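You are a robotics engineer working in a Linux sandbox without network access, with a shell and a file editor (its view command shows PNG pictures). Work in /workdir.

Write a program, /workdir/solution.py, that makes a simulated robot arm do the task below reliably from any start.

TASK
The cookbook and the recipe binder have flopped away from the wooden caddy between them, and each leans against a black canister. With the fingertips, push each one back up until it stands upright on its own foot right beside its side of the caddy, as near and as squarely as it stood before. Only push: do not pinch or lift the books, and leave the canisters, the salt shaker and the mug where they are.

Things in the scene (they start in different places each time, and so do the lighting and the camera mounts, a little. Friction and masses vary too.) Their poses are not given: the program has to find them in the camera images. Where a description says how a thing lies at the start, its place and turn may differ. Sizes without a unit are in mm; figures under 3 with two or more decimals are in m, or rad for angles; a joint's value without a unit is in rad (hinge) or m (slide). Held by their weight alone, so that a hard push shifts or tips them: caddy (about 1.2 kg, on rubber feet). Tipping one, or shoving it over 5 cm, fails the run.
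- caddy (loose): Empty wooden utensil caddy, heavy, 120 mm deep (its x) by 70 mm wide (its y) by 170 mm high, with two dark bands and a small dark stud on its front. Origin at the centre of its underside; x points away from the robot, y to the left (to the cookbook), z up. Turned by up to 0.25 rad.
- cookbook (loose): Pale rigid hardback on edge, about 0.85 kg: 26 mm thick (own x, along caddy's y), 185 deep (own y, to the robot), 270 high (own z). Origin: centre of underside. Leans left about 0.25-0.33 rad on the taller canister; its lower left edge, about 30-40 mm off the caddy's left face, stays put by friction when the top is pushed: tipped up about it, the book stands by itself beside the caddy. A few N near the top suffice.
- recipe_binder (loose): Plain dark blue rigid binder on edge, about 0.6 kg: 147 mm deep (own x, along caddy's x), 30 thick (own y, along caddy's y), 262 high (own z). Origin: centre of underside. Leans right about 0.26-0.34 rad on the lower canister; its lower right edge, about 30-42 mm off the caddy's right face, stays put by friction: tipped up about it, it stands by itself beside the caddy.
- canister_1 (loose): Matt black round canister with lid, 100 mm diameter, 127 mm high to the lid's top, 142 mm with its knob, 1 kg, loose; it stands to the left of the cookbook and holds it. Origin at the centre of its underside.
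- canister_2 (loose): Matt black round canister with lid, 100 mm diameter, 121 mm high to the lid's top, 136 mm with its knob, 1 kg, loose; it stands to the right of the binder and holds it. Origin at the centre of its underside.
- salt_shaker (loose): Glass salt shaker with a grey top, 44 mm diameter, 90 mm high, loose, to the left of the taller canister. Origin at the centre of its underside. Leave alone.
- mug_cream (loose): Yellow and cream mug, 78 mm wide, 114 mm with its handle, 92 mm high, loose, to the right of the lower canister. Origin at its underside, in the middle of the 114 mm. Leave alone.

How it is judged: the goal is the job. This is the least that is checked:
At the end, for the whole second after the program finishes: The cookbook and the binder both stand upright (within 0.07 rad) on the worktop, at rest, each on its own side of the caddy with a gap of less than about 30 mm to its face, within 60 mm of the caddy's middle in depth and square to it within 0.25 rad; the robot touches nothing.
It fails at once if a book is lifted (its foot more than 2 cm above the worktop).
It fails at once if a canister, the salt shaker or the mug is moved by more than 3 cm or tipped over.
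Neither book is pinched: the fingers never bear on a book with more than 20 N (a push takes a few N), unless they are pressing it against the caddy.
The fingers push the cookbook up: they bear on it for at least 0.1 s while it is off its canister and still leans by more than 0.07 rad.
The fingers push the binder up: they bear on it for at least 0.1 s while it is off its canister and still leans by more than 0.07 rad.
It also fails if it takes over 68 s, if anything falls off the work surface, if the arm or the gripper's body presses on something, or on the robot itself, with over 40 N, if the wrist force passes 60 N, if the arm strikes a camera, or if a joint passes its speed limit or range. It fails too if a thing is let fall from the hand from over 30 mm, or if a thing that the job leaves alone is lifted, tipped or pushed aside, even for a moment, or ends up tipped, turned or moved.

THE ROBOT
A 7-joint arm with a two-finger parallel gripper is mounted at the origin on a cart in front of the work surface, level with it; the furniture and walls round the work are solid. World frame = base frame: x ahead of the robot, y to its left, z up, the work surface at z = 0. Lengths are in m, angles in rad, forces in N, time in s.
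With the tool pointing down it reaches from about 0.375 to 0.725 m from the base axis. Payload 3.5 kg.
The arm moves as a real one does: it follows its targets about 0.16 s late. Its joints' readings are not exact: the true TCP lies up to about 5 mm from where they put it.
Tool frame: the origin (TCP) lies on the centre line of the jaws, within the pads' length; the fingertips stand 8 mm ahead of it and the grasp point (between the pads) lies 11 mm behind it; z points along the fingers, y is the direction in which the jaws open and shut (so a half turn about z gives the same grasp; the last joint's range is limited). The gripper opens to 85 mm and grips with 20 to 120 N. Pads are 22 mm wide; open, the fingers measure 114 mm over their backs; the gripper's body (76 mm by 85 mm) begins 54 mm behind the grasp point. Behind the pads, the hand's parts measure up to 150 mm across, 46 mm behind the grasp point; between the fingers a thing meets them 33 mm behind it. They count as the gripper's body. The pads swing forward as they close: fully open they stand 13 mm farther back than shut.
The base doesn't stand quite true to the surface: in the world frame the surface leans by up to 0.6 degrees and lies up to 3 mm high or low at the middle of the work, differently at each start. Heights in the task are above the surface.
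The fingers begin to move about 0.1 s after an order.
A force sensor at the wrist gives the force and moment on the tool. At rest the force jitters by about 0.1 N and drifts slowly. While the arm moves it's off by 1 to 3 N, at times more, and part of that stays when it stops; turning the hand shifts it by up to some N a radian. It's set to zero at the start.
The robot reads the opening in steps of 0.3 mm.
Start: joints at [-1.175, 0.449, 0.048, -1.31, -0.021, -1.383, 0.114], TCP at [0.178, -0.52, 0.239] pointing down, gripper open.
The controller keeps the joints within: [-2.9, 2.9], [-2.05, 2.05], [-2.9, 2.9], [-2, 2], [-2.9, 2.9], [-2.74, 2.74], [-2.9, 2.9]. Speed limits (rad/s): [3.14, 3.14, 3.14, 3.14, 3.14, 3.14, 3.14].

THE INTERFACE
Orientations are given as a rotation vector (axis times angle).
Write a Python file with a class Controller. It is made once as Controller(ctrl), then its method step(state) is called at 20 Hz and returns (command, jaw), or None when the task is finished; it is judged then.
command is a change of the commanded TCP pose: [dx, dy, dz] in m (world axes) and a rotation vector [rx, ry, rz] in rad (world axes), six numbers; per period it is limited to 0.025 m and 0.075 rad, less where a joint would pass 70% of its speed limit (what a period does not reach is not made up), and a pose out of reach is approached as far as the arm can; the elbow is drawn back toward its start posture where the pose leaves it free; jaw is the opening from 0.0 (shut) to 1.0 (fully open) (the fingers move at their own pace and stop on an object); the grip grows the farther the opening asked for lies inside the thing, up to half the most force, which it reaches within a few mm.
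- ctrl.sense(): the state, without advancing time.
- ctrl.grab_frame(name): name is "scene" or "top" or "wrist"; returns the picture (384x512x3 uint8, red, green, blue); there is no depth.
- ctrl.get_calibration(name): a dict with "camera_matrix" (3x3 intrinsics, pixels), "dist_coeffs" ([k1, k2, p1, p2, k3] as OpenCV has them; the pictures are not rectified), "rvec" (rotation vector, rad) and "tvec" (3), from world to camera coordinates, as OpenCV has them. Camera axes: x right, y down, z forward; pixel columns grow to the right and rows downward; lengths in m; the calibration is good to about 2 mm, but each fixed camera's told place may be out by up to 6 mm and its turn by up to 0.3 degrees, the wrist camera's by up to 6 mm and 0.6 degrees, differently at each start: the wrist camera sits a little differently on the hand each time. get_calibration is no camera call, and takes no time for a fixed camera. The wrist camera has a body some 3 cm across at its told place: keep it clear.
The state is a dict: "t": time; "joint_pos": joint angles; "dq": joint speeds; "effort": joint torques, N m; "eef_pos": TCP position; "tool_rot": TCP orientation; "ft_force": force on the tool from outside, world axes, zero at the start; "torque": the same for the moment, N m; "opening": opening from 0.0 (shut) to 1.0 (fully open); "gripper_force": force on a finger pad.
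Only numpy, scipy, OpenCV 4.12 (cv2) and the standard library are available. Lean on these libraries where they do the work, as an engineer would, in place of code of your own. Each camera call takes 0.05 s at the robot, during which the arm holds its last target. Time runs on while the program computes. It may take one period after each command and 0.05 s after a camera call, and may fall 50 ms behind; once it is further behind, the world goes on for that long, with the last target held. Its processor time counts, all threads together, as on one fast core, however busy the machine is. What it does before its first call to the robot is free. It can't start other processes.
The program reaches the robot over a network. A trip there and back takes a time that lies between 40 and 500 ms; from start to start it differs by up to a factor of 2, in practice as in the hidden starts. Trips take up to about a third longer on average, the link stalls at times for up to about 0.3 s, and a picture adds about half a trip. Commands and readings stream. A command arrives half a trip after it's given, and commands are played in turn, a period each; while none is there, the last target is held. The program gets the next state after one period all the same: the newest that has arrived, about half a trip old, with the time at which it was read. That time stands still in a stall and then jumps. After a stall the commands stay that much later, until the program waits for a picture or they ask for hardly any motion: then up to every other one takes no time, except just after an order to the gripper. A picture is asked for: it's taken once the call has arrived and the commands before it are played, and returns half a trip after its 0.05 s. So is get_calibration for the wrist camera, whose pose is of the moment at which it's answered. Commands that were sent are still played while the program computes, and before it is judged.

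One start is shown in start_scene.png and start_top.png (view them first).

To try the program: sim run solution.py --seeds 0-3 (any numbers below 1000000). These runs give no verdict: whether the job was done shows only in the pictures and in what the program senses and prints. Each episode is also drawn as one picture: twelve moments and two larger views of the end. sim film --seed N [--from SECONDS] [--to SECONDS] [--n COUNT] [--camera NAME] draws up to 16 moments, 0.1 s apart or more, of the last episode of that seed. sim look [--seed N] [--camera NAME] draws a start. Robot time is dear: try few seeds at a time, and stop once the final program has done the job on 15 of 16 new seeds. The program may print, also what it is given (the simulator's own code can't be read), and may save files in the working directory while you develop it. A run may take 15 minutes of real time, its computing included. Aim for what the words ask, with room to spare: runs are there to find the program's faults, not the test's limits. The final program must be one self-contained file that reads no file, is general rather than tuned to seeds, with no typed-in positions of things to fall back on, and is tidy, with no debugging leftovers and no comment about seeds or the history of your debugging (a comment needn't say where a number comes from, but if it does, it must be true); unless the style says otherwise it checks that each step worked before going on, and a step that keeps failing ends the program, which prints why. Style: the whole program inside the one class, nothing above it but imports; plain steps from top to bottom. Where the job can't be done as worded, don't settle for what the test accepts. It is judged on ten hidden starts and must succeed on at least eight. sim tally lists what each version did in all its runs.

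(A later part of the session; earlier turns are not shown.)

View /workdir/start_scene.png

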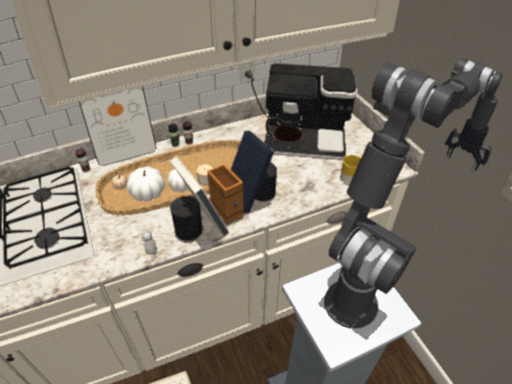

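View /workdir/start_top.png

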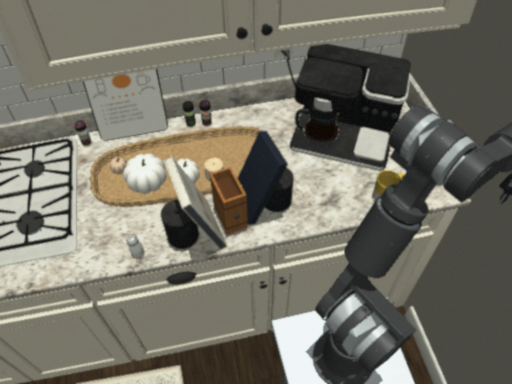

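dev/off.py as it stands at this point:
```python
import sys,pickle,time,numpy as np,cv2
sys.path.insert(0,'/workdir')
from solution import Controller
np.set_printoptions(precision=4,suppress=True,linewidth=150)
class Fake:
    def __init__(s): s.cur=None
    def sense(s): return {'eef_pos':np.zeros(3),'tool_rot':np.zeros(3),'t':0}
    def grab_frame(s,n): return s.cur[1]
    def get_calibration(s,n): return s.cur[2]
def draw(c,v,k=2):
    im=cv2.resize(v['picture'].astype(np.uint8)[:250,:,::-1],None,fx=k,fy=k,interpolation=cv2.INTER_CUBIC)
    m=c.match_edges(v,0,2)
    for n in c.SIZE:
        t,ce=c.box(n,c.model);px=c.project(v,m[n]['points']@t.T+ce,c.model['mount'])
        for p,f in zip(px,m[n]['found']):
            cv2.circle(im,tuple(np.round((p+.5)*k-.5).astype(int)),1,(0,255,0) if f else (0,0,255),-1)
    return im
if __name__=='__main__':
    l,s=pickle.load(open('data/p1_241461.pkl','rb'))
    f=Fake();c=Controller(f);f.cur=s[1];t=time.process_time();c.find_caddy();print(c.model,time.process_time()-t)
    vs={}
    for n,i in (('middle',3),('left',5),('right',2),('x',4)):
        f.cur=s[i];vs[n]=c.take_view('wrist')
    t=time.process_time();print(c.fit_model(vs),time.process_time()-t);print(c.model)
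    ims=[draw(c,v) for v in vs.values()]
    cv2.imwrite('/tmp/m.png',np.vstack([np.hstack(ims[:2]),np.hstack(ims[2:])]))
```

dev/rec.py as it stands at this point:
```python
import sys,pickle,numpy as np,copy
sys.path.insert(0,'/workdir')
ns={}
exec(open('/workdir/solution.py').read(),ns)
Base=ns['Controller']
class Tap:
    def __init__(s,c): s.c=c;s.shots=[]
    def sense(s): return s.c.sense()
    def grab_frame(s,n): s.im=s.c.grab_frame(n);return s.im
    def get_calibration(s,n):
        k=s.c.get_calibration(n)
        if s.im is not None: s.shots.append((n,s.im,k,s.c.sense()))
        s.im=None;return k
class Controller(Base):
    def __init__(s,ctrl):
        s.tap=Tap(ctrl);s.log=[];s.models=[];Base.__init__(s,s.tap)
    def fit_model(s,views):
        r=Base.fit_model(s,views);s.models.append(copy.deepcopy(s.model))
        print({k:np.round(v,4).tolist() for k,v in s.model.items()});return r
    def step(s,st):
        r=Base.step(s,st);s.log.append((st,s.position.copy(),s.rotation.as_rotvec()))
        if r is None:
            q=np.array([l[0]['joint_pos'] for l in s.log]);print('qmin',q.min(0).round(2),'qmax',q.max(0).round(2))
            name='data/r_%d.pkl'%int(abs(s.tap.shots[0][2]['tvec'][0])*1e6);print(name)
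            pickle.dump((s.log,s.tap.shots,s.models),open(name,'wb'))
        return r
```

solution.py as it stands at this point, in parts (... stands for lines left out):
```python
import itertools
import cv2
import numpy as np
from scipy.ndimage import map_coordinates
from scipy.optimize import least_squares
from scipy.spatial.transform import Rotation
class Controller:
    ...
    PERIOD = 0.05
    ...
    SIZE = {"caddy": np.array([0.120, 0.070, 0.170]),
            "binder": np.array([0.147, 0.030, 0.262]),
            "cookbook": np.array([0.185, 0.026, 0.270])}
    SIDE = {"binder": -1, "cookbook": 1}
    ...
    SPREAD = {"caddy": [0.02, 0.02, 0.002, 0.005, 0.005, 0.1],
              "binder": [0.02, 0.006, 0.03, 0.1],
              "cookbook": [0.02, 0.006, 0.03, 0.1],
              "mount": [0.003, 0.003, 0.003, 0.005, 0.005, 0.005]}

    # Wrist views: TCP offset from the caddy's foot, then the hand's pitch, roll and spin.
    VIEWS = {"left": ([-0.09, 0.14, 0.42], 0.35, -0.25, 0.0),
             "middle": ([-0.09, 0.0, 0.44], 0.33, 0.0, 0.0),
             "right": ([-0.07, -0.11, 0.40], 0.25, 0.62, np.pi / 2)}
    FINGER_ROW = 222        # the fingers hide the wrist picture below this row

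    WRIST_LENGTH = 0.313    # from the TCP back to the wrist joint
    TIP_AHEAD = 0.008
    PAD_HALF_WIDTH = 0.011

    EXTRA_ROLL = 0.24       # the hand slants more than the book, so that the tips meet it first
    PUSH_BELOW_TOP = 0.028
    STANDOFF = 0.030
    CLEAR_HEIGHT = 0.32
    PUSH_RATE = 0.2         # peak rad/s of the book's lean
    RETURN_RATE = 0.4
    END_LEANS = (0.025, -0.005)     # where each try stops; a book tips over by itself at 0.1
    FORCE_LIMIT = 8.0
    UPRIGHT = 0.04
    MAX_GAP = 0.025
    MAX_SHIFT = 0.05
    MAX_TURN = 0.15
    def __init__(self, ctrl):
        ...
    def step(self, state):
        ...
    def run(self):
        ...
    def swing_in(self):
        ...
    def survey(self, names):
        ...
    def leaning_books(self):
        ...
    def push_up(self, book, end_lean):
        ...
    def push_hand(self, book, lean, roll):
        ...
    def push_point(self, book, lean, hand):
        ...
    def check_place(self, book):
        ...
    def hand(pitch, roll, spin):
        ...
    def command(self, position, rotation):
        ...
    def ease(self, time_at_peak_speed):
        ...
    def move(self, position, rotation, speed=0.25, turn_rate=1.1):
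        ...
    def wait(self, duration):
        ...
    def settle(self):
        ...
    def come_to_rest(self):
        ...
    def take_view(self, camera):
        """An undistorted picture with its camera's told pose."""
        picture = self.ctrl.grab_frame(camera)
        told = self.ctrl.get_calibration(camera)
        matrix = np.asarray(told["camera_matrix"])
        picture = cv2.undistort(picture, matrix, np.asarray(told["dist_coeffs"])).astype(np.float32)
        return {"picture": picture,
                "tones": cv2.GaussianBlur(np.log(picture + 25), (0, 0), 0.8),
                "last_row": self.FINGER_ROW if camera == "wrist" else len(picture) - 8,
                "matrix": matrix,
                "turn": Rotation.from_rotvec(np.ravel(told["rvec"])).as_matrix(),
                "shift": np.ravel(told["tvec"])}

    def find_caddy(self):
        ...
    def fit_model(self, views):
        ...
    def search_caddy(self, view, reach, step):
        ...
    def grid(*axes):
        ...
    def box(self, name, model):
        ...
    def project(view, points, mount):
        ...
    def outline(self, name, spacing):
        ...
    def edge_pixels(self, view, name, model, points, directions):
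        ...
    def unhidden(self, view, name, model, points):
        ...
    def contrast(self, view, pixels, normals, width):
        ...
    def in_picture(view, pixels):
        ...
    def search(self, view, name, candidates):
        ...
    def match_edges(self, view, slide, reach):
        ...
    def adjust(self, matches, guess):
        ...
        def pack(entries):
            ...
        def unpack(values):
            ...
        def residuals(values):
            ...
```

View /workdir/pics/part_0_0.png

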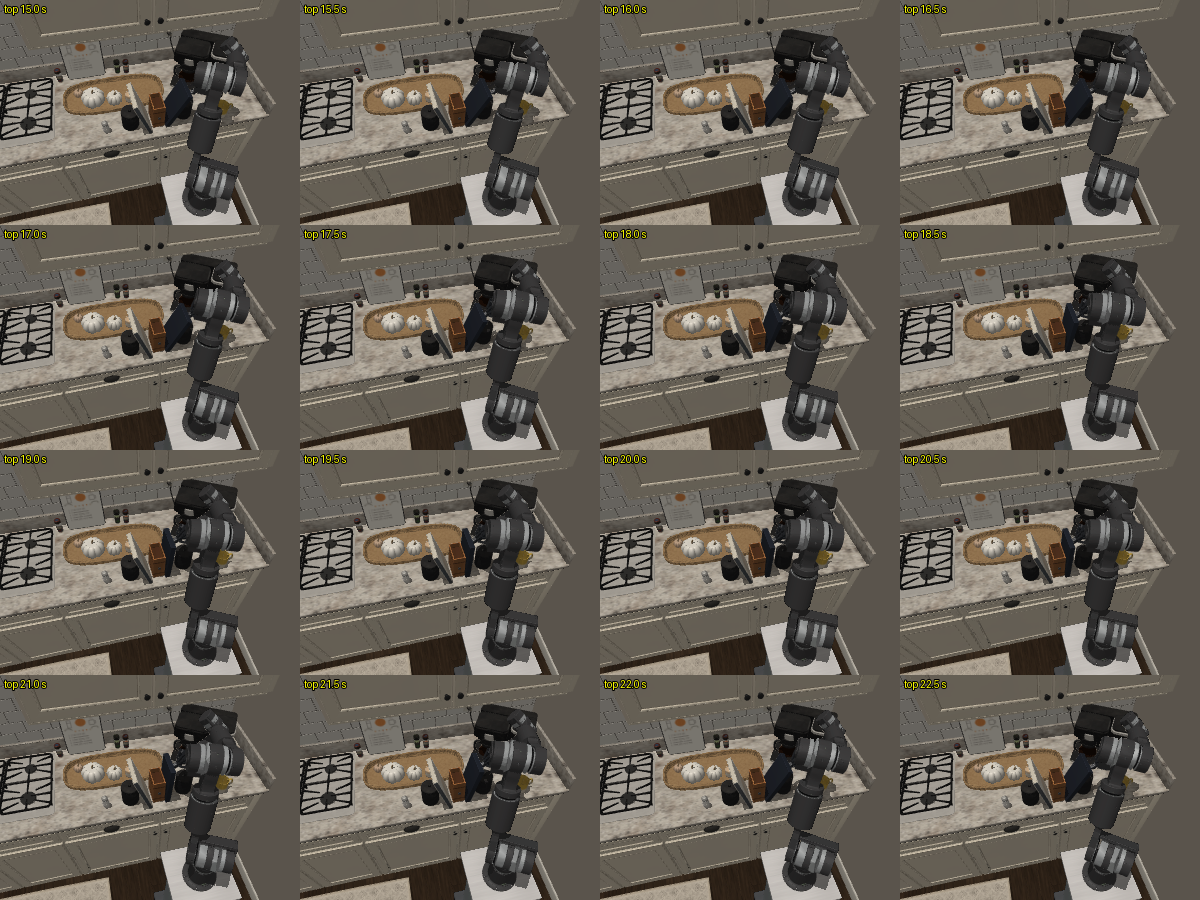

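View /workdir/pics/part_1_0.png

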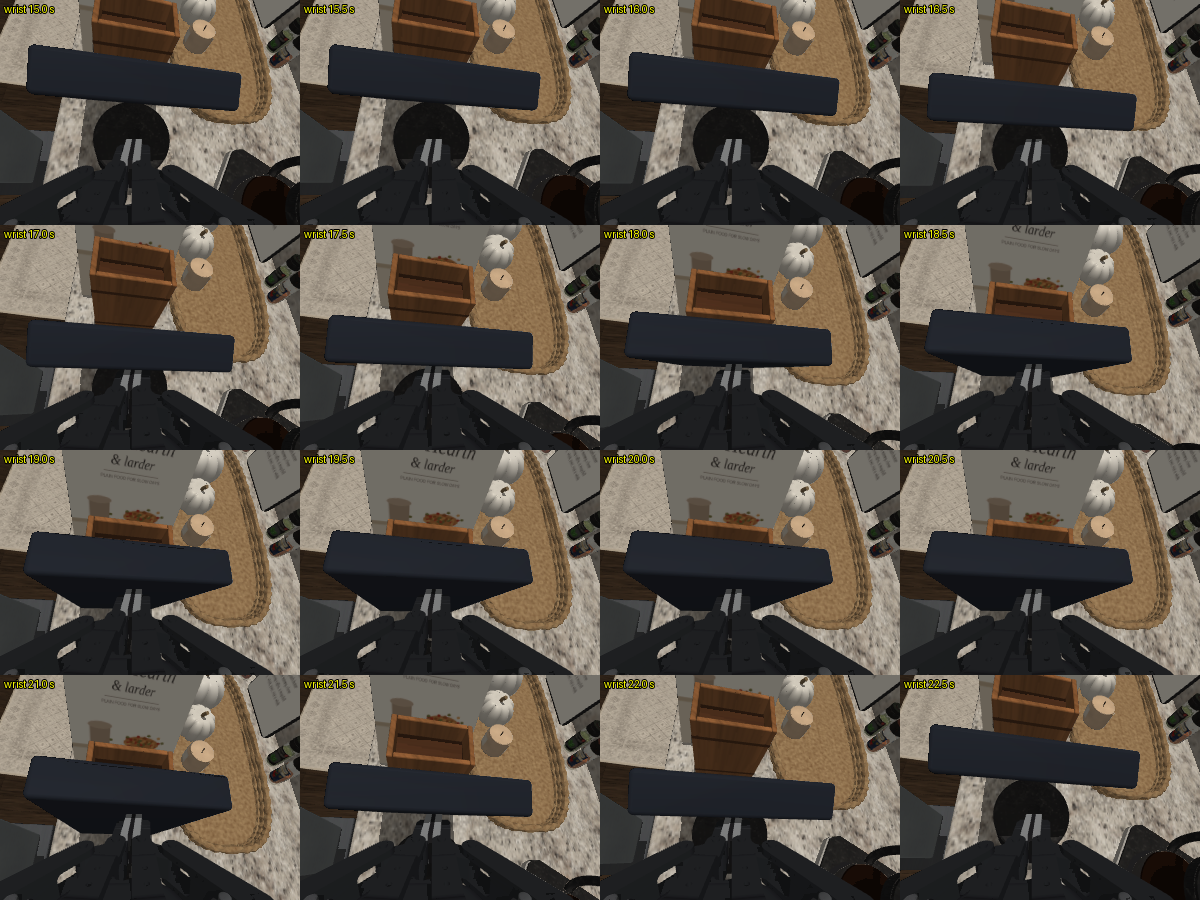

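```bash
cd /workdir; cat > dev/show.py <<'E'
import sys;sys.path.insert(0,'dev')
from off import *
l,s,ms=pickle.load(open(sys.argv[1],'rb'))
f=Fake();c=Controller(f)
ims=[]
w=[x for x in s if x[0]=='wrist']
for i,x in enumerate(w[:6]):
    f.cur=x;v=c.take_view('wrist');c.model=ms[0 if i<3 else min(1+(i-3)//2,len(ms)-1)];ims.append(draw(c,v))
while len(ims)<6: ims.append(ims[0]*0)
cv2.imwrite('/tmp/m.png',np.vstack([np.hstack(ims[i:i+2]) for i in (0,2,4)]))
E
python3 dev/show.py data/r_241461.pkl; python3 -c "
import pickle,numpy as np
np.set_printoptions(precision=2,suppress=True,linewidth=170)
l,s,m=pickle.load(open('data/r_241461.pkl','rb'))
for x in l[::3]:
  t=x[0]['t']
  if 15<t<23 or 43.5<t<51 or 26<t<32: print(round(t,2),x[0]['eef_pos']*1000,(x[0]['eef_pos']-x[1])*1000,x[0]['ft_force'])
"; sim film --seed 0 --from 48.5 --to 48.5 --n 1 --camera scene
```

View /tmp/m.png

```text
15.12 [ 514.94 -111.35  197.06] [-0.01  0.1  -0.52] [ -4.71 -13.66  -5.29]
15.28 [ 514.89 -111.64  197.36] [-0.06 -0.24 -0.25] [ -4.56 -13.77  -5.35]
15.43 [ 514.87 -111.73  197.48] [-0.08 -1.08 -0.59] [ -4.54 -13.76  -5.27]
15.57 [ 514.87 -111.66  197.61] [-0.08 -2.58 -1.41] [ -4.65 -13.93  -5.23]
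15.72 [ 514.91 -111.09  198.03] [-0.04 -4.37 -2.39] [ -4.32 -13.77  -5.31]
15.88 [ 514.92 -109.84  198.8 ] [-0.04 -6.2  -3.38] [ -4.47 -13.76  -5.42]
16.02 [ 514.93 -107.81  200.02] [-0.04 -7.9  -4.22] [ -4.47 -13.96  -5.35]
16.18 [ 514.94 -105.04  201.62] [-0.04 -9.48 -4.9 ] [ -4.64 -13.77  -5.36]
16.32 [ 514.93 -101.7   203.56] [ -0.05 -11.04  -5.4 ] [ -4.41 -13.82  -5.32]
16.48 [514.8  -98.33 205.73] [ -0.19 -13.05  -5.74] [ -4.64 -13.81  -5.42]
16.62 [514.81 -93.66 208.09] [ -0.19 -14.17  -5.92] [ -4.52 -13.66  -5.66]
16.77 [514.83 -88.18 210.5 ] [ -0.18 -14.85  -5.99] [ -4.87 -13.64  -5.26]
16.93 [514.63 -83.3  212.76] [ -0.39 -16.39  -6.11] [ -3.96 -14.78  -5.96]
17.07 [514.13 -79.76 215.12] [ -0.9  -19.49  -5.99] [ -4.17 -14.99  -5.99]
17.23 [514.62 -71.83 217.99] [ -0.42 -18.31  -5.17] [ -4.72 -15.2   -5.17]
17.38 [514.87 -64.08 220.34] [ -0.18 -17.33  -4.65] [ -4.84 -15.05  -5.45]
17.52 [514.98 -56.77 222.46] [ -0.08 -16.75  -4.14] [ -4.73 -14.22  -5.67]
17.68 [515.03 -49.78 224.38] [ -0.05 -16.34  -3.6 ] [ -5.19 -14.09  -5.16]
17.82 [515.05 -42.96 226.09] [ -0.04 -15.85  -3.03] [ -4.46 -14.38  -4.96]
17.98 [515.06 -36.32 227.56] [ -0.04 -15.22  -2.48] [ -4.95 -13.86  -4.79]
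18.12 [515.07 -29.89 228.8 ] [ -0.04 -14.38  -1.95] [ -4.8  -14.12  -5.34]
18.27 [515.08 -23.76 229.81] [ -0.04 -13.32  -1.46] [ -4.7  -14.14  -5.2 ]
18.43 [515.09 -17.9  230.61] [ -0.03 -11.94  -1.04] [ -5.02 -13.92  -4.82]
18.57 [515.13 -13.06 231.25] [ -0.   -10.89  -0.63] [ -4.97 -14.72  -4.41]
18.73 [515.14  -8.21 231.69] [-0.   -9.05 -0.35] [ -4.73 -14.41  -4.74]
18.88 [515.13  -4.01 231.98] [-0.02 -7.01 -0.15] [ -4.64 -14.12  -4.84]
19.02 [515.13  -0.52 232.17] [-0.01 -4.72  0.  ] [ -4.71 -14.6   -4.91]
19.18 [515.16   2.28 232.31] [ 0.01 -2.15  0.14] [ -4.74 -14.19  -4.67]
19.32 [515.21   4.31 232.41] [ 0.06 -0.13  0.24] [ -4.68 -14.31  -5.06]
19.48 [515.18   4.8  232.41] [0.04 0.36 0.23] [ -4.74 -14.34  -5.02]
19.62 [515.12   4.39 232.35] [-0.03 -0.05  0.18] [ -4.55 -14.19  -5.  ]
19.77 [515.09   4.36 232.34] [-0.06 -0.08  0.17] [ -4.6  -14.22  -4.84]
19.93 [515.05   4.36 232.32] [-0.1  -0.08  0.15] [ -4.5  -14.26  -4.77]
20.07 [515.02   4.36 232.3 ] [-0.13 -0.08  0.13] [ -4.48 -14.2   -4.8 ]
20.23 [514.99   4.36 232.29] [-0.16 -0.08  0.11] [ -4.53 -14.18  -4.83]
20.38 [514.86   4.41 232.29] [-0.29  0.21  0.13] [ -4.36 -14.27  -4.88]
20.52 [514.79   4.43 232.38] [-0.36  3.58  0.34] [ -4.37 -14.19  -5.52]
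20.68 [514.9    4.27 232.68] [-0.22 10.23  1.03] [ -4.36 -14.    -5.88]
20.82 [515.06   3.55 232.64] [-0.05 19.06  1.89] [ -4.72 -14.14  -5.73]
20.98 [515.53   1.64 232.64] [ 0.44 28.74  3.52] [ -3.83 -13.12  -5.84]
21.12 [515.3   -9.96 231.46] [ 0.23 30.06  4.85] [ -4.02 -13.68  -5.59]
21.27 [515.04 -23.28 229.98] [ 0.   30.24  6.83] [ -4.36 -13.51  -5.27]
21.43 [515.1  -35.1  227.83] [ 0.08 31.8   8.96] [ -4.16 -13.44  -5.59]
21.57 [515.25 -47.2  224.84] [ 0.25 32.28 10.84] [ -4.55 -13.21  -5.74]
21.73 [515.13 -61.11 220.82] [ 0.15 29.55 11.86] [ -4.07 -13.97  -5.49]
21.88 [514.81 -75.2  216.11] [-0.16 24.7  11.87] [ -4.03 -14.46  -5.98]
22.02 [514.34 -88.46 211.19] [-0.62 18.26 10.78] [ -5.03 -13.99  -5.32]
22.18 [514.7  -96.86 206.5 ] [-0.25 13.79  8.43] [ -4.54 -13.63  -5.63]
22.32 [ 514.83 -104.04  202.3 ] [-0.12  7.41  3.16] [ -4.33 -13.39  -5.38]
22.48 [ 514.86 -109.05  199.34] [ -0.09   2.4  -19.72] [ -4.61 -13.8   -5.48]
22.62 [ 514.77 -111.16  198.51] [ -0.18   0.3  -54.17] [ -4.69 -13.98  -5.32]
22.77 [ 514.6  -111.88  209.49] [ -0.35  -0.43 -78.78] [ -4.84 -14.31  -6.08]
22.93 [ 515.22 -111.58  237.46] [  0.26  -0.12 -76.59] [ -5.4  -13.28  -4.28]
26.09 [508.8  272.1  223.98] [-0.32  0.54  1.5 ] [ -6.68 -15.53   1.08]
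26.24 [509.28 271.43 223.39] [ 0.15 -0.13  0.91] [ -6.86 -15.51   1.09]
26.39 [508.81 270.61 222.36] [-0.32 -0.95 -0.12] [ -6.62 -15.76   0.88]
26.54 [508.93 270.98 222.45] [-0.21 -0.28 -0.16] [ -6.63 -15.38   0.94]
26.69 [509.01 271.25 222.55] [-0.16  1.5  -0.7 ] [ -6.74 -15.41   0.92]
26.84 [509.21 271.68 222.72] [-0.04  4.59 -1.64] [ -6.94 -15.51   0.94]
26.92 [509.28 271.49 222.91] [-0.07  8.08 -2.92] [ -6.7  -15.38   0.8 ]
27.14 [509.56 269.47 223.72] [ 0.07 10.64 -3.84] [ -6.54 -15.62   0.8 ]
27.29 [509.65 269.06 223.84] [ 0.01 15.58 -5.61] [ -6.56 -15.28   0.71]
27.44 [509.95 267.44 224.33] [ 0.15 19.95 -7.08] [ -6.62 -15.29   0.87]
27.59 [509.87 263.43 226.01] [-0.12 22.43 -7.31] [ -6.74 -14.9    1.06]
27.74 [509.87 258.59 228.04] [-0.31 24.43 -7.09] [ -6.8  -15.41   0.99]
27.89 [509.96 253.07 230.06] [-0.42 25.94 -6.72] [ -6.48 -15.51   0.85]
28.04 [510.1  246.97 232.04] [-0.48 26.92 -6.18] [ -6.45 -15.48   1.37]
28.19 [510.25 240.68 233.9 ] [-0.53 27.6  -5.51] [ -6.59 -14.84   0.75]
28.34 [510.48 233.65 235.74] [-0.49 27.27 -4.62] [ -6.59 -14.43   0.96]
28.49 [510.7  226.52 237.37] [-0.44 26.39 -3.71] [ -6.39 -15.12   0.7 ]
28.64 [510.89 219.41 238.75] [-0.42 24.94 -2.85] [ -6.39 -14.99   0.91]
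28.79 [511.06 212.49 239.86] [-0.39 22.9  -2.07] [ -6.61 -15.32   1.14]
28.94 [511.22 205.88 240.75] [-0.34 20.25 -1.38] [ -6.34 -14.96   1.29]
29.09 [511.34 199.74 241.37] [-0.31 16.99 -0.86] [ -6.2  -15.43   1.04]
29.24 [511.43 194.25 241.78] [-0.26 13.14 -0.49] [ -6.75 -15.84   0.72]
29.39 [511.53 189.58 242.05] [-0.18  8.79 -0.23] [ -6.89 -15.28   0.9 ]
29.55 [511.65 185.67 242.25] [-0.05  4.89 -0.03] [ -6.69 -15.09   0.64]
29.69 [511.81 183.21 242.44] [0.11 2.43 0.16] [ -6.68 -15.41   0.53]
29.84 [512.08 181.99 242.69] [0.38 1.21 0.42] [ -6.45 -14.87   0.83]
29.99 [512.04 181.42 242.99] [0.34 0.64 0.72] [ -6.62 -15.08   0.78]
30.14 [511.78 181.15 243.12] [0.08 0.36 0.84] [ -6.7  -15.33   1.03]
30.15 [511.76 181.13 243.13] [0.06 0.35 0.85] [ -6.75 -15.38   1.  ]
30.44 [511.46 180.84 242.48] [-0.24  0.06  0.21] [ -6.48 -15.46   0.9 ]
30.59 [511.7  181.11 242.48] [0.01 0.   0.21] [ -6.43 -15.35   0.9 ]
30.74 [511.82 181.26 242.49] [ 0.26 -4.36  0.37] [ -6.66 -15.26   0.98]
30.89 [511.87 181.33 242.51] [  0.56 -13.14   0.91] [ -6.61 -15.36   1.02]
31.04 [511.9  181.38 242.53] [  0.93 -25.01   2.16] [ -6.55 -15.42   0.93]
31.19 [512.14 183.05 242.39] [  1.55 -37.     4.17] [ -6.62 -15.53   1.08]
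31.34 [512.32 187.25 242.53] [  2.14 -46.92   7.39] [ -6.75 -15.71   1.1 ]
31.49 [512.54 195.08 241.89] [  2.74 -52.41  10.49] [ -6.8  -15.86   1.22]
31.64 [511.75 208.45 240.31] [  2.27 -50.38  12.75] [ -6.85 -15.01   1.33]
31.79 [511.01 222.91 237.92] [  1.76 -44.18  13.56] [ -6.23 -14.97   0.71]
31.94 [510.21 237.62 234.71] [  1.07 -33.65  12.1 ] [ -6.77 -15.75   0.65]
43.64 [ 516.24 -113.13  195.94] [ 0.06 -0.71 -0.27] [ -4.5  -13.57  -5.29]
43.79 [ 516.22 -113.15  196.  ] [ 0.04 -1.94 -0.95] [ -4.61 -13.59  -5.31]
43.94 [ 516.17 -112.73  196.26] [-0.01 -3.46 -1.87] [ -4.61 -13.59  -5.33]
44.09 [ 516.16 -111.8   196.83] [-0.02 -5.16 -2.86] [ -4.52 -13.66  -5.48]
44.24 [ 516.16 -110.17  197.83] [-0.01 -6.81 -3.73] [ -4.22 -13.69  -5.41]
44.39 [ 516.16 -107.84  199.22] [-0.01 -8.34 -4.46] [ -4.91 -13.68  -5.6 ]
44.54 [ 516.16 -104.84  200.96] [-0.   -9.76 -5.03] [ -4.38 -13.78  -5.45]
44.69 [ 516.1  -101.55  202.97] [ -0.06 -11.39  -5.44] [ -4.45 -13.77  -5.44]
44.84 [515.97 -97.99 205.18] [ -0.18 -13.19  -5.72] [ -4.71 -13.52  -5.71]
44.99 [516.   -93.01 207.52] [ -0.14 -13.97  -5.87] [ -4.2  -13.79  -5.47]
45.14 [515.94 -87.69 209.87] [ -0.2  -14.72  -5.96] [ -4.95 -14.04  -5.1 ]
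45.29 [515.64 -83.09 212.09] [ -0.49 -16.48  -6.08] [ -4.82 -13.91  -6.32]
45.44 [515.26 -79.51 214.43] [ -0.86 -19.45  -5.94] [ -4.98 -15.72  -6.89]
45.59 [515.82 -71.26 217.35] [ -0.29 -17.88  -5.03] [ -4.89 -15.13  -5.02]
45.74 [516.03 -63.68 219.64] [ -0.08 -17.04  -4.57] [ -4.91 -14.55  -5.09]
45.89 [516.1  -56.53 221.72] [ -0.   -16.61  -4.09] [ -4.67 -15.12  -5.26]
46.04 [516.11 -49.62 223.61] [  0.02 -16.33  -3.58] [ -4.3  -14.65  -5.3 ]
46.19 [516.1  -42.84 225.3 ] [  0.02 -16.    -3.04] [ -4.79 -14.6   -5.13]
46.34 [516.09 -36.16 226.77] [  0.01 -15.53  -2.5 ] [ -4.91 -14.15  -5.83]
46.5 [516.08 -29.3  228.08] [  0.01 -14.52  -1.92] [ -4.66 -13.71  -5.75]
46.64 [516.07 -23.36 229.04] [  0.   -14.04  -1.5 ] [ -4.45 -13.89  -5.13]
46.79 [516.06 -17.3  229.86] [  0.   -12.96  -1.06] [ -4.86 -13.96  -4.88]
46.94 [516.09 -12.09 230.52] [  0.03 -12.15  -0.65] [ -4.7  -14.33  -4.93]
47.09 [516.08  -6.75 230.97] [  0.02 -10.58  -0.35] [ -4.88 -14.14  -4.1 ]
47.24 [516.06  -2.   231.26] [ 0.01 -8.89 -0.13] [ -4.43 -14.37  -5.1 ]
47.39 [516.05   2.2  231.45] [ 0.01 -6.96  0.03] [ -4.56 -14.14  -4.67]
47.54 [516.07   5.84 231.58] [ 0.02 -4.73  0.16] [ -4.5  -14.24  -5.21]
47.69 [516.1    8.85 231.68] [ 0.06 -2.21  0.25] [ -4.49 -13.99  -4.86]
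47.84 [516.07  10.54 231.66] [ 0.02 -0.52  0.24] [ -4.49 -13.96  -4.98]
47.99 [516.04  11.06 231.64] [-0.   -0.    0.21] [ -4.39 -14.05  -4.87]
48.14 [516.01  11.06 231.61] [-0.03 -0.    0.19] [ -4.56 -14.14  -4.92]
48.29 [515.97  11.   231.59] [-0.07 -0.06  0.16] [ -4.43 -14.18  -4.84]
48.44 [515.93  10.98 231.57] [-0.11 -0.08  0.14] [ -4.47 -14.13  -4.82]
48.59 [515.89  10.99 231.55] [-0.15 -0.07  0.12] [ -4.45 -14.25  -4.8 ]
48.74 [515.86  10.99 231.53] [-0.18 -0.07  0.1 ] [ -4.41 -14.17  -4.89]
48.89 [515.64  11.08 231.55] [-0.41  0.02  0.12] [ -4.33 -14.12  -5.08]
49.04 [515.74  11.01 231.8 ] [-0.31  1.85  0.38] [ -4.29 -14.14  -5.45]
49.19 [515.89  10.99 231.98] [-0.16  7.17  0.67] [ -4.65 -13.89  -5.49]
49.34 [515.98  10.47 231.87] [-0.08 14.81  0.95] [ -4.61 -13.83  -5.04]
49.49 [516.15   9.4  231.91] [ 0.08 24.17  1.91] [ -4.72 -13.68  -5.21]
49.64 [516.32   1.83 231.55] [ 0.24 28.67  3.21] [ -4.49 -13.58  -5.63]
49.79 [515.99 -11.08 230.44] [-0.11 28.84  4.63] [ -4.57 -14.19  -6.02]
49.94 [516.01 -23.65 229.21] [-0.1  29.73  6.83] [ -4.56 -13.21  -5.56]
50.09 [516.12 -35.09 227.06] [-0.01 31.52  8.89] [ -3.55 -13.24  -5.92]
50.24 [516.3  -46.84 224.07] [ 0.16 32.21 10.67] [ -4.13 -13.83  -4.84]
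50.39 [516.34 -60.16 220.14] [ 0.19 30.   11.73] [ -3.61 -14.29  -5.95]
50.54 [515.99 -74.36 215.43] [-0.17 25.14 11.76] [ -4.86 -14.15  -6.68]
50.69 [515.53 -87.82 210.61] [-0.65 18.82 10.92] [ -4.78 -13.71  -5.49]
50.73 [515.65 -90.33 209.33] [-0.53 20.88 12.38] [ -4.37 -13.18  -4.75]
50.99 [ 515.92 -103.14  202.11] [-0.26  9.69  6.16] [ -4.47 -13.68  -5.69]
picture: /workdir/pics/part_2_0.png
```

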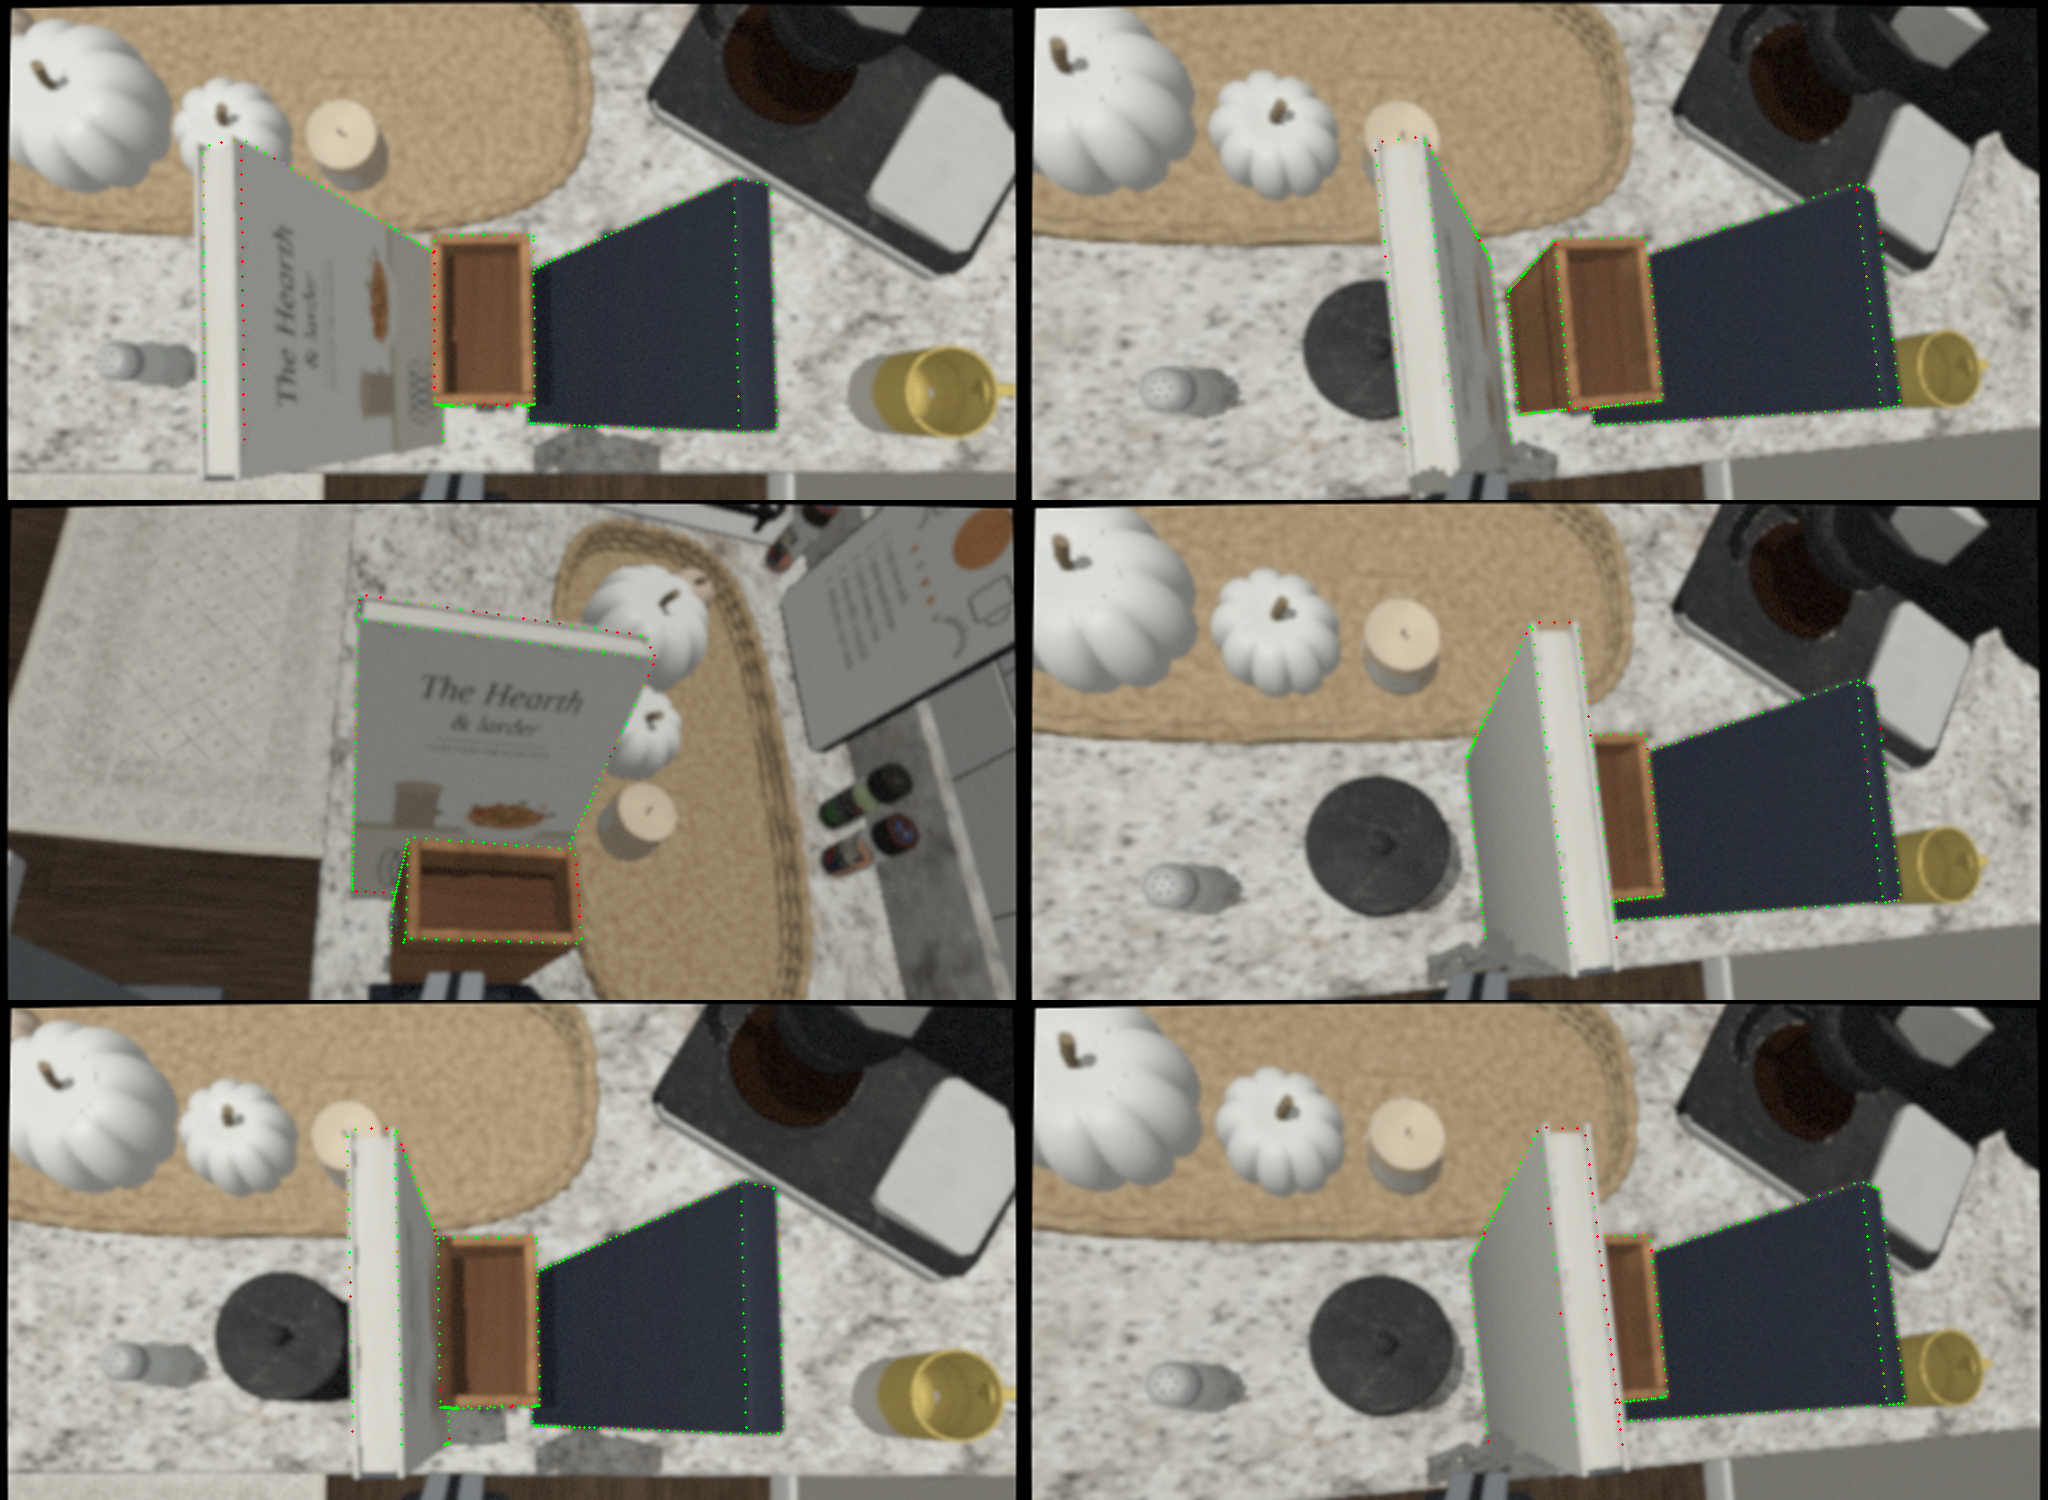

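View /workdir/pics/part_2_0.png

```bash
cd /workdir; sim film --seed 0 --from 48.5 --to 48.5 --n 1 --camera top;  sim film --seed 0 --from 48.5 --to 48.5 --n 1 --camera wrist; sim film --seed 0 --from 0 --to 1 --n 2 --camera top; python3 -c "
import cv2
for i in range(2,6): print(cv2.imread(f'pics/part_{i}_0.png').shape)"
```

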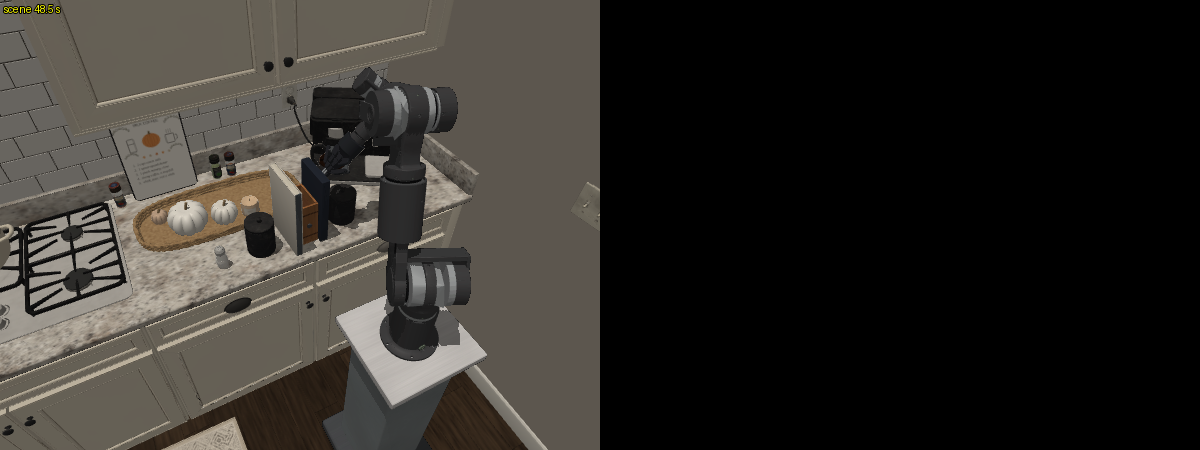

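```text
picture: /workdir/pics/part_3_0.png
picture: /workdir/pics/part_4_0.png
picture: /workdir/pics/part_5_0.png
(450, 1200, 3)
(450, 1200, 3)
(450, 1200, 3)
(450, 1200, 3)
```

```bash
cd /workdir; python3 -c "
import cv2,numpy as np
a=cv2.imread('pics/part_3_0.png')[150:290,260:420];b=cv2.imread('pics/part_4_0.png')[:,:600];c=cv2.imread('pics/part_5_0.png')[150:290,260:420];d=cv2.imread('pics/part_2_0.png')[140:280,230:390]
z=lambda x:cv2.resize(x,(800,700),interpolation=cv2.INTER_CUBIC)
m=np.vstack([np.hstack([z(a),z(d)]),np.hstack([z(c),cv2.resize(b,(800,700))])])
cv2.imwrite('/tmp/m.png',((m/255.)**.6*255).astype(np.uint8))"
```

View /tmp/m.png

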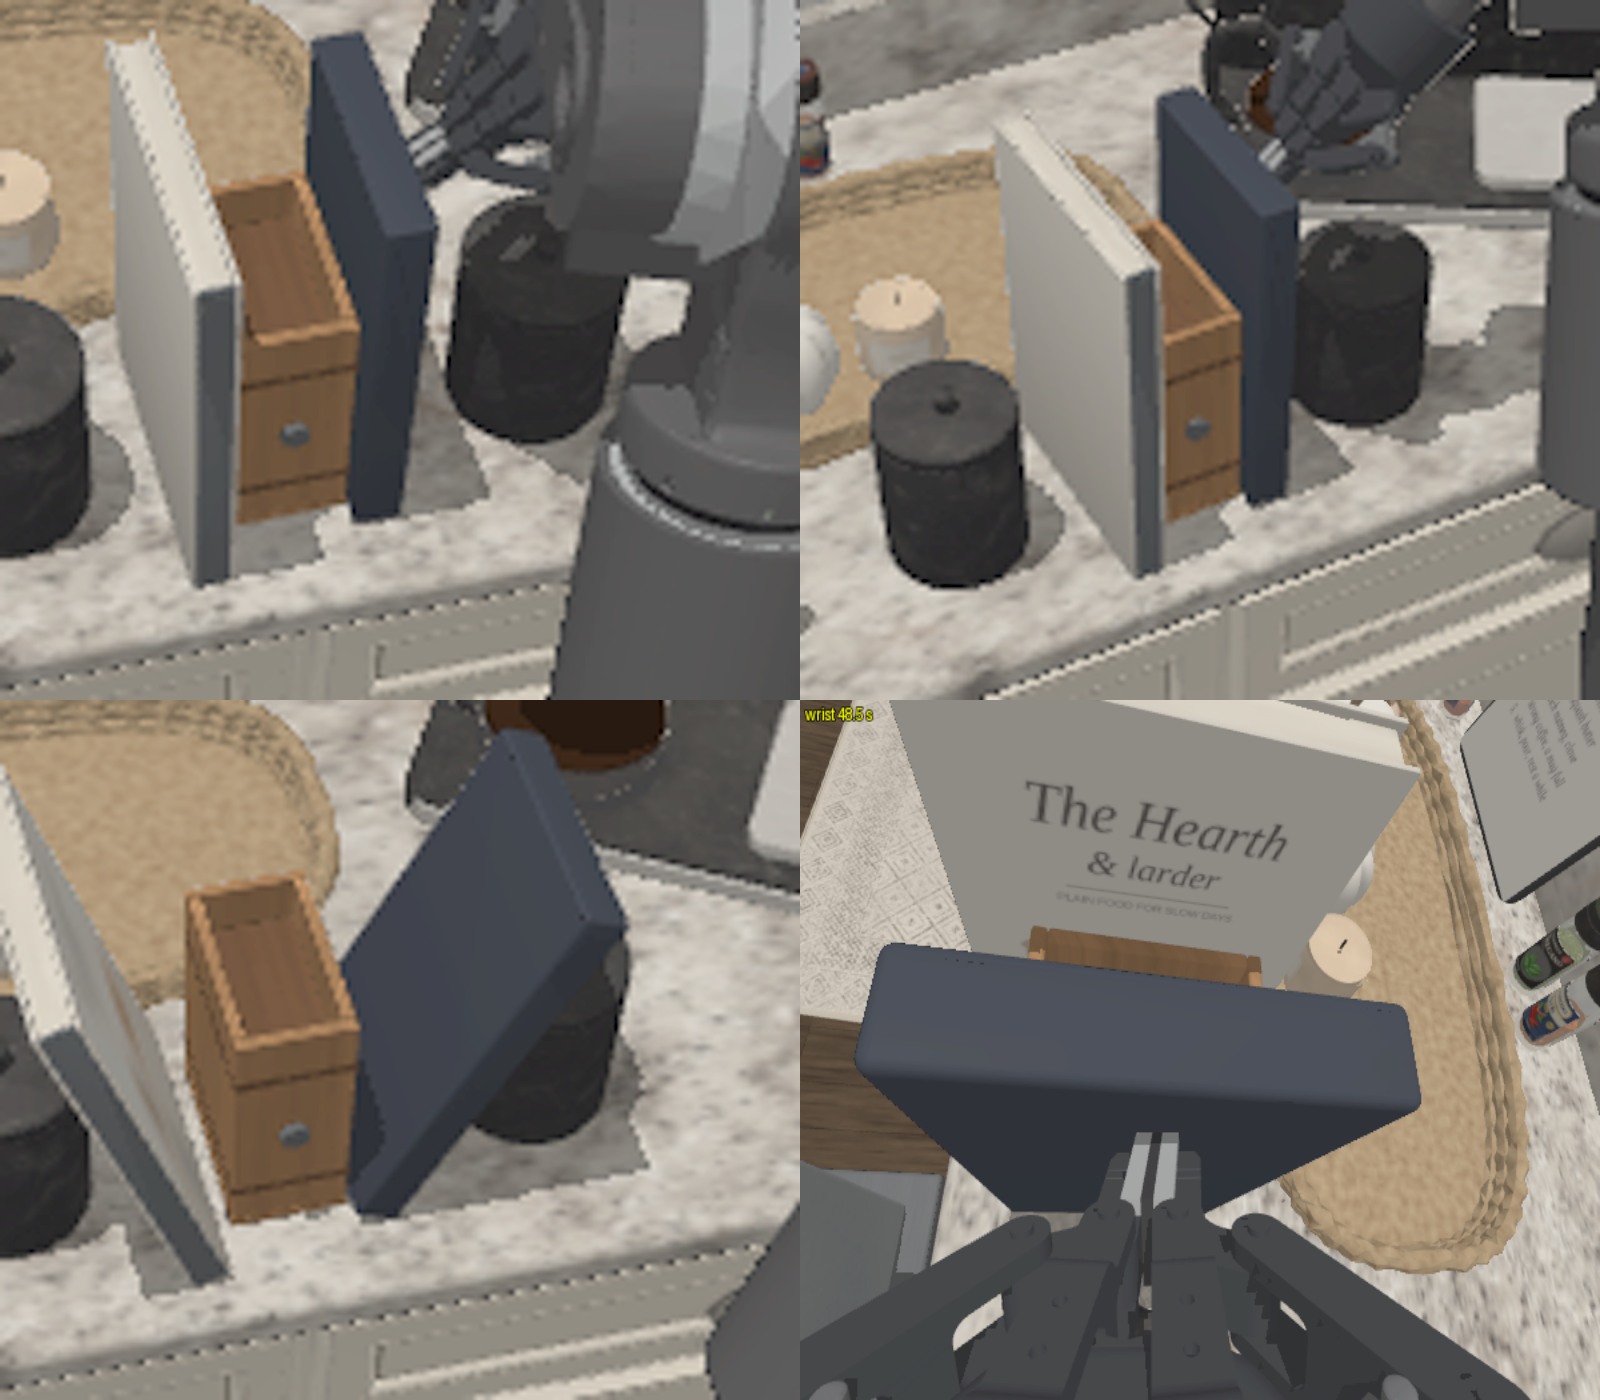

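```bash
cd /workdir; python3 - <<'E'
s=open('solution.py').read()
a=s.index('    VIEWS = {');b=s.index('    FINGER_ROW')
s=s[:a]+'''    VIEWS = {"left": ([-0.115, 0.15, 0.42], 0.22, -0.25, 0.0),
             "middle": ([-0.115, 0.0, 0.44], 0.22, 0.0, 0.0),
             "right": ([-0.09, -0.21, 0.41], 0.3, 0.5, np.pi / 2)}
'''+s[b:]
open('solution.py','w').write(s)
s=open('dev/rec.py').read()
s+='''    END_LEANS=(0.01,)
    def wait(s,d):
        yield from Base.wait(s,d)
        if d>1:
            s.ctrl.im=s.ctrl.c.grab_frame('wrist');s.ctrl.get_calibration('wrist');s.ctrl.shots[-1]=('hold',)+s.ctrl.shots[-1][1:]
'''
open('dev/rec.py','w').write(s)
E
sim run dev/rec.py --seeds 10-12
```

```text
seed 10: ran (49.8 s, 2.35 s of it while the program computed)
  peaks (forces smoothed over 0.04 s; joint_speed as a share of its limit): {'wrist_N': 2.23, 'joint_speed': 0.7}
  printed:
    {'caddy': [0.5, 0.261, -0.0028, 0.0012, -0.0006, -0.1192], 'binder': [0.0064, 0.0313, -0.0282, 0.393], 'cookbook': [-0.0117, 0.0343, -0.0235, 0.0046], 'mount': [-0.0019, 0.0013, 0.0063, -0.0023, -0.0034, 0.0037]}
    11.5 s: edges found {'caddy': 0.8, 'binder': 0.93, 'cookbook': 0.41} ; leans {'binder': 0.393, 'cookbook': 0.005}
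    {'caddy': [0.497, 0.2598, -0.0027, 0.0019, -0.0003, -0.1727], 'binder': [0.0128, 0.0305, 0.0308, 0.3895], 'cookbook': [-0.0163, 0.0279, 0.0294, 0.2908], 'mount': [-0.0022, 0.0009, 0.007, -0.0021, -0.0025, 0.0072]}
    21.3 s: edges found {'caddy': 0.67, 'binder': 0.92, 'cookbook': 0.53} ; leans {'binder': 0.39, 'cookbook': 0.291}
    30.2 s: pushed the binder to lean 0.010, peak 1.7 N
    40.5 s: pushed the cookbook to lean 0.010, peak 3.3 N
    {'caddy': [0.5009, 0.2625, -0.0013, 0.0037, -0.0014, -0.1039], 'binder': [0.0036, 0.0316, -0.0182, 0.3937], 'cookbook': [-0.0089, 0.0359, -0.0279, -0.003], 'mount': [-0.001, 0.0003, 0.0071, -0.001, -0.0025, 0.0103]}
    47.4 s: edges found {'caddy': 0.87, 'binder': 0.99, 'cookbook': 0.67} ; leans {'binder': 0.394, 'cookbook': -0.003}
    Stopped at 47.4 s: still leaning after every try: ['binder']
    qmin [-1.18 -0.2  -0.61 -1.65 -0.91 -2.   -1.87] qmax [ 1.2   0.99  0.56 -0.66  0.72 -1.13  1.15]
    data/r_233365.pkl
seed 11: ran (41.32 s, 1.5 s of it while the program computed)
  peaks (forces smoothed over 0.04 s; joint_speed as a share of its limit): {'wrist_N': 1.95, 'joint_speed': 0.74}
  printed:
    {'caddy': [0.5155, -0.0017, -0.0031, 0.0003, -0.0041, -0.0411], 'binder': [-0.0073, 0.0339, -0.0528, 0.399], 'cookbook': [-0.0093, 0.0366, 0.0133, 0.3393], 'mount': [0.003, 0.0028, 0.0056, 0.0001, 0.0042, 0.0052]}
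    11.2 s: edges found {'caddy': 0.85, 'binder': 0.96, 'cookbook': 0.94} ; leans {'binder': 0.399, 'cookbook': 0.339}
    19.9 s: pushed the binder to lean 0.010, peak 2.1 N
    31.2 s: pushed the cookbook to lean 0.010, peak 1.5 N
    {'caddy': [0.5141, -0.0014, -0.0031, 0.0016, -0.0064, -0.0236], 'binder': [-0.0088, 0.0342, -0.0324, 0.4105], 'cookbook': [-0.0074, 0.0354, -0.0001, 0.0056], 'mount': [0.0031, 0.0029, 0.0054, 0.0026, 0.003, 0.0051]}
    38.9 s: edges found {'caddy': 0.91, 'binder': 0.87, 'cookbook': 0.81} ; leans {'binder': 0.411, 'cookbook': 0.006}
    Stopped at 38.9 s: still leaning after every try: ['binder']
    qmin [-1.18 -0.22 -0.68 -1.7  -0.74 -1.86 -2.33] qmax [ 0.94  0.56  0.54 -1.08  0.71 -1.2   0.76]
    data/r_226423.pkl
seed 12: ran (51.3 s, 2.08 s of it while the program computed)
  peaks (forces smoothed over 0.04 s; joint_speed as a share of its limit): {'wrist_N': 2.21, 'joint_speed': 0.8}
  printed:
    {'caddy': [0.5021, 0.1495, -0.0006, 0.0014, -0.0036, -0.0414], 'binder': [0.0001, 0.0319, -0.0211, 0.4493], 'cookbook': [-0.0089, 0.0284, 0.0278, 0.0261], 'mount': [-0.0006, -0.0015, 0.0023, 0.0019, -0.0006, 0.0029]}
    11.7 s: edges found {'caddy': 0.81, 'binder': 0.97, 'cookbook': 0.39} ; leans {'binder': 0.449, 'cookbook': 0.026}
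    {'caddy': [0.502, 0.1495, -0.0006, 0.0004, -0.0062, -0.0319], 'binder': [-0.0002, 0.0324, -0.0228, 0.4484], 'cookbook': [-0.0076, 0.0273, -0.0174, 0.3084], 'mount': [-0.0017, -0.0017, 0.0038, 0.0021, 0.0012, 0.0061]}
    21.8 s: edges found {'caddy': 0.82, 'binder': 0.97, 'cookbook': 0.54} ; leans {'binder': 0.448, 'cookbook': 0.308}
    30.8 s: pushed the binder to lean 0.010, peak 2.4 N
    41.8 s: pushed the cookbook to lean 0.010, peak 1.2 N
    {'caddy': [0.5019, 0.1517, 0.0011, 0.0019, -0.007, -0.0428], 'binder': [-0.0006, 0.0317, -0.0088, 0.4535], 'cookbook': [-0.0068, 0.0357, -0.0004, -0.0024], 'mount': [-0.0008, -0.0027, 0.0037, 0.0031, 0.0009, 0.0086]}
    48.9 s: edges found {'caddy': 0.93, 'binder': 0.99, 'cookbook': 0.76} ; leans {'binder': 0.453, 'cookbook': -0.002}
    Stopped at 48.9 s: still leaning after every try: ['binder']
    qmin [-1.17 -0.2  -0.81 -1.69 -0.93 -1.83 -2.18] qmax [ 1.18  0.71  0.46 -1.05  0.71 -1.16  1.03]
    data/r_211778.pkl
seed 10 drawn, picture: /workdir/pics/film_8_10.png
seed 11 drawn, picture: /workdir/pics/film_8_11.png
seed 12 drawn, picture: /workdir/pics/film_8_12.png
3 run
```

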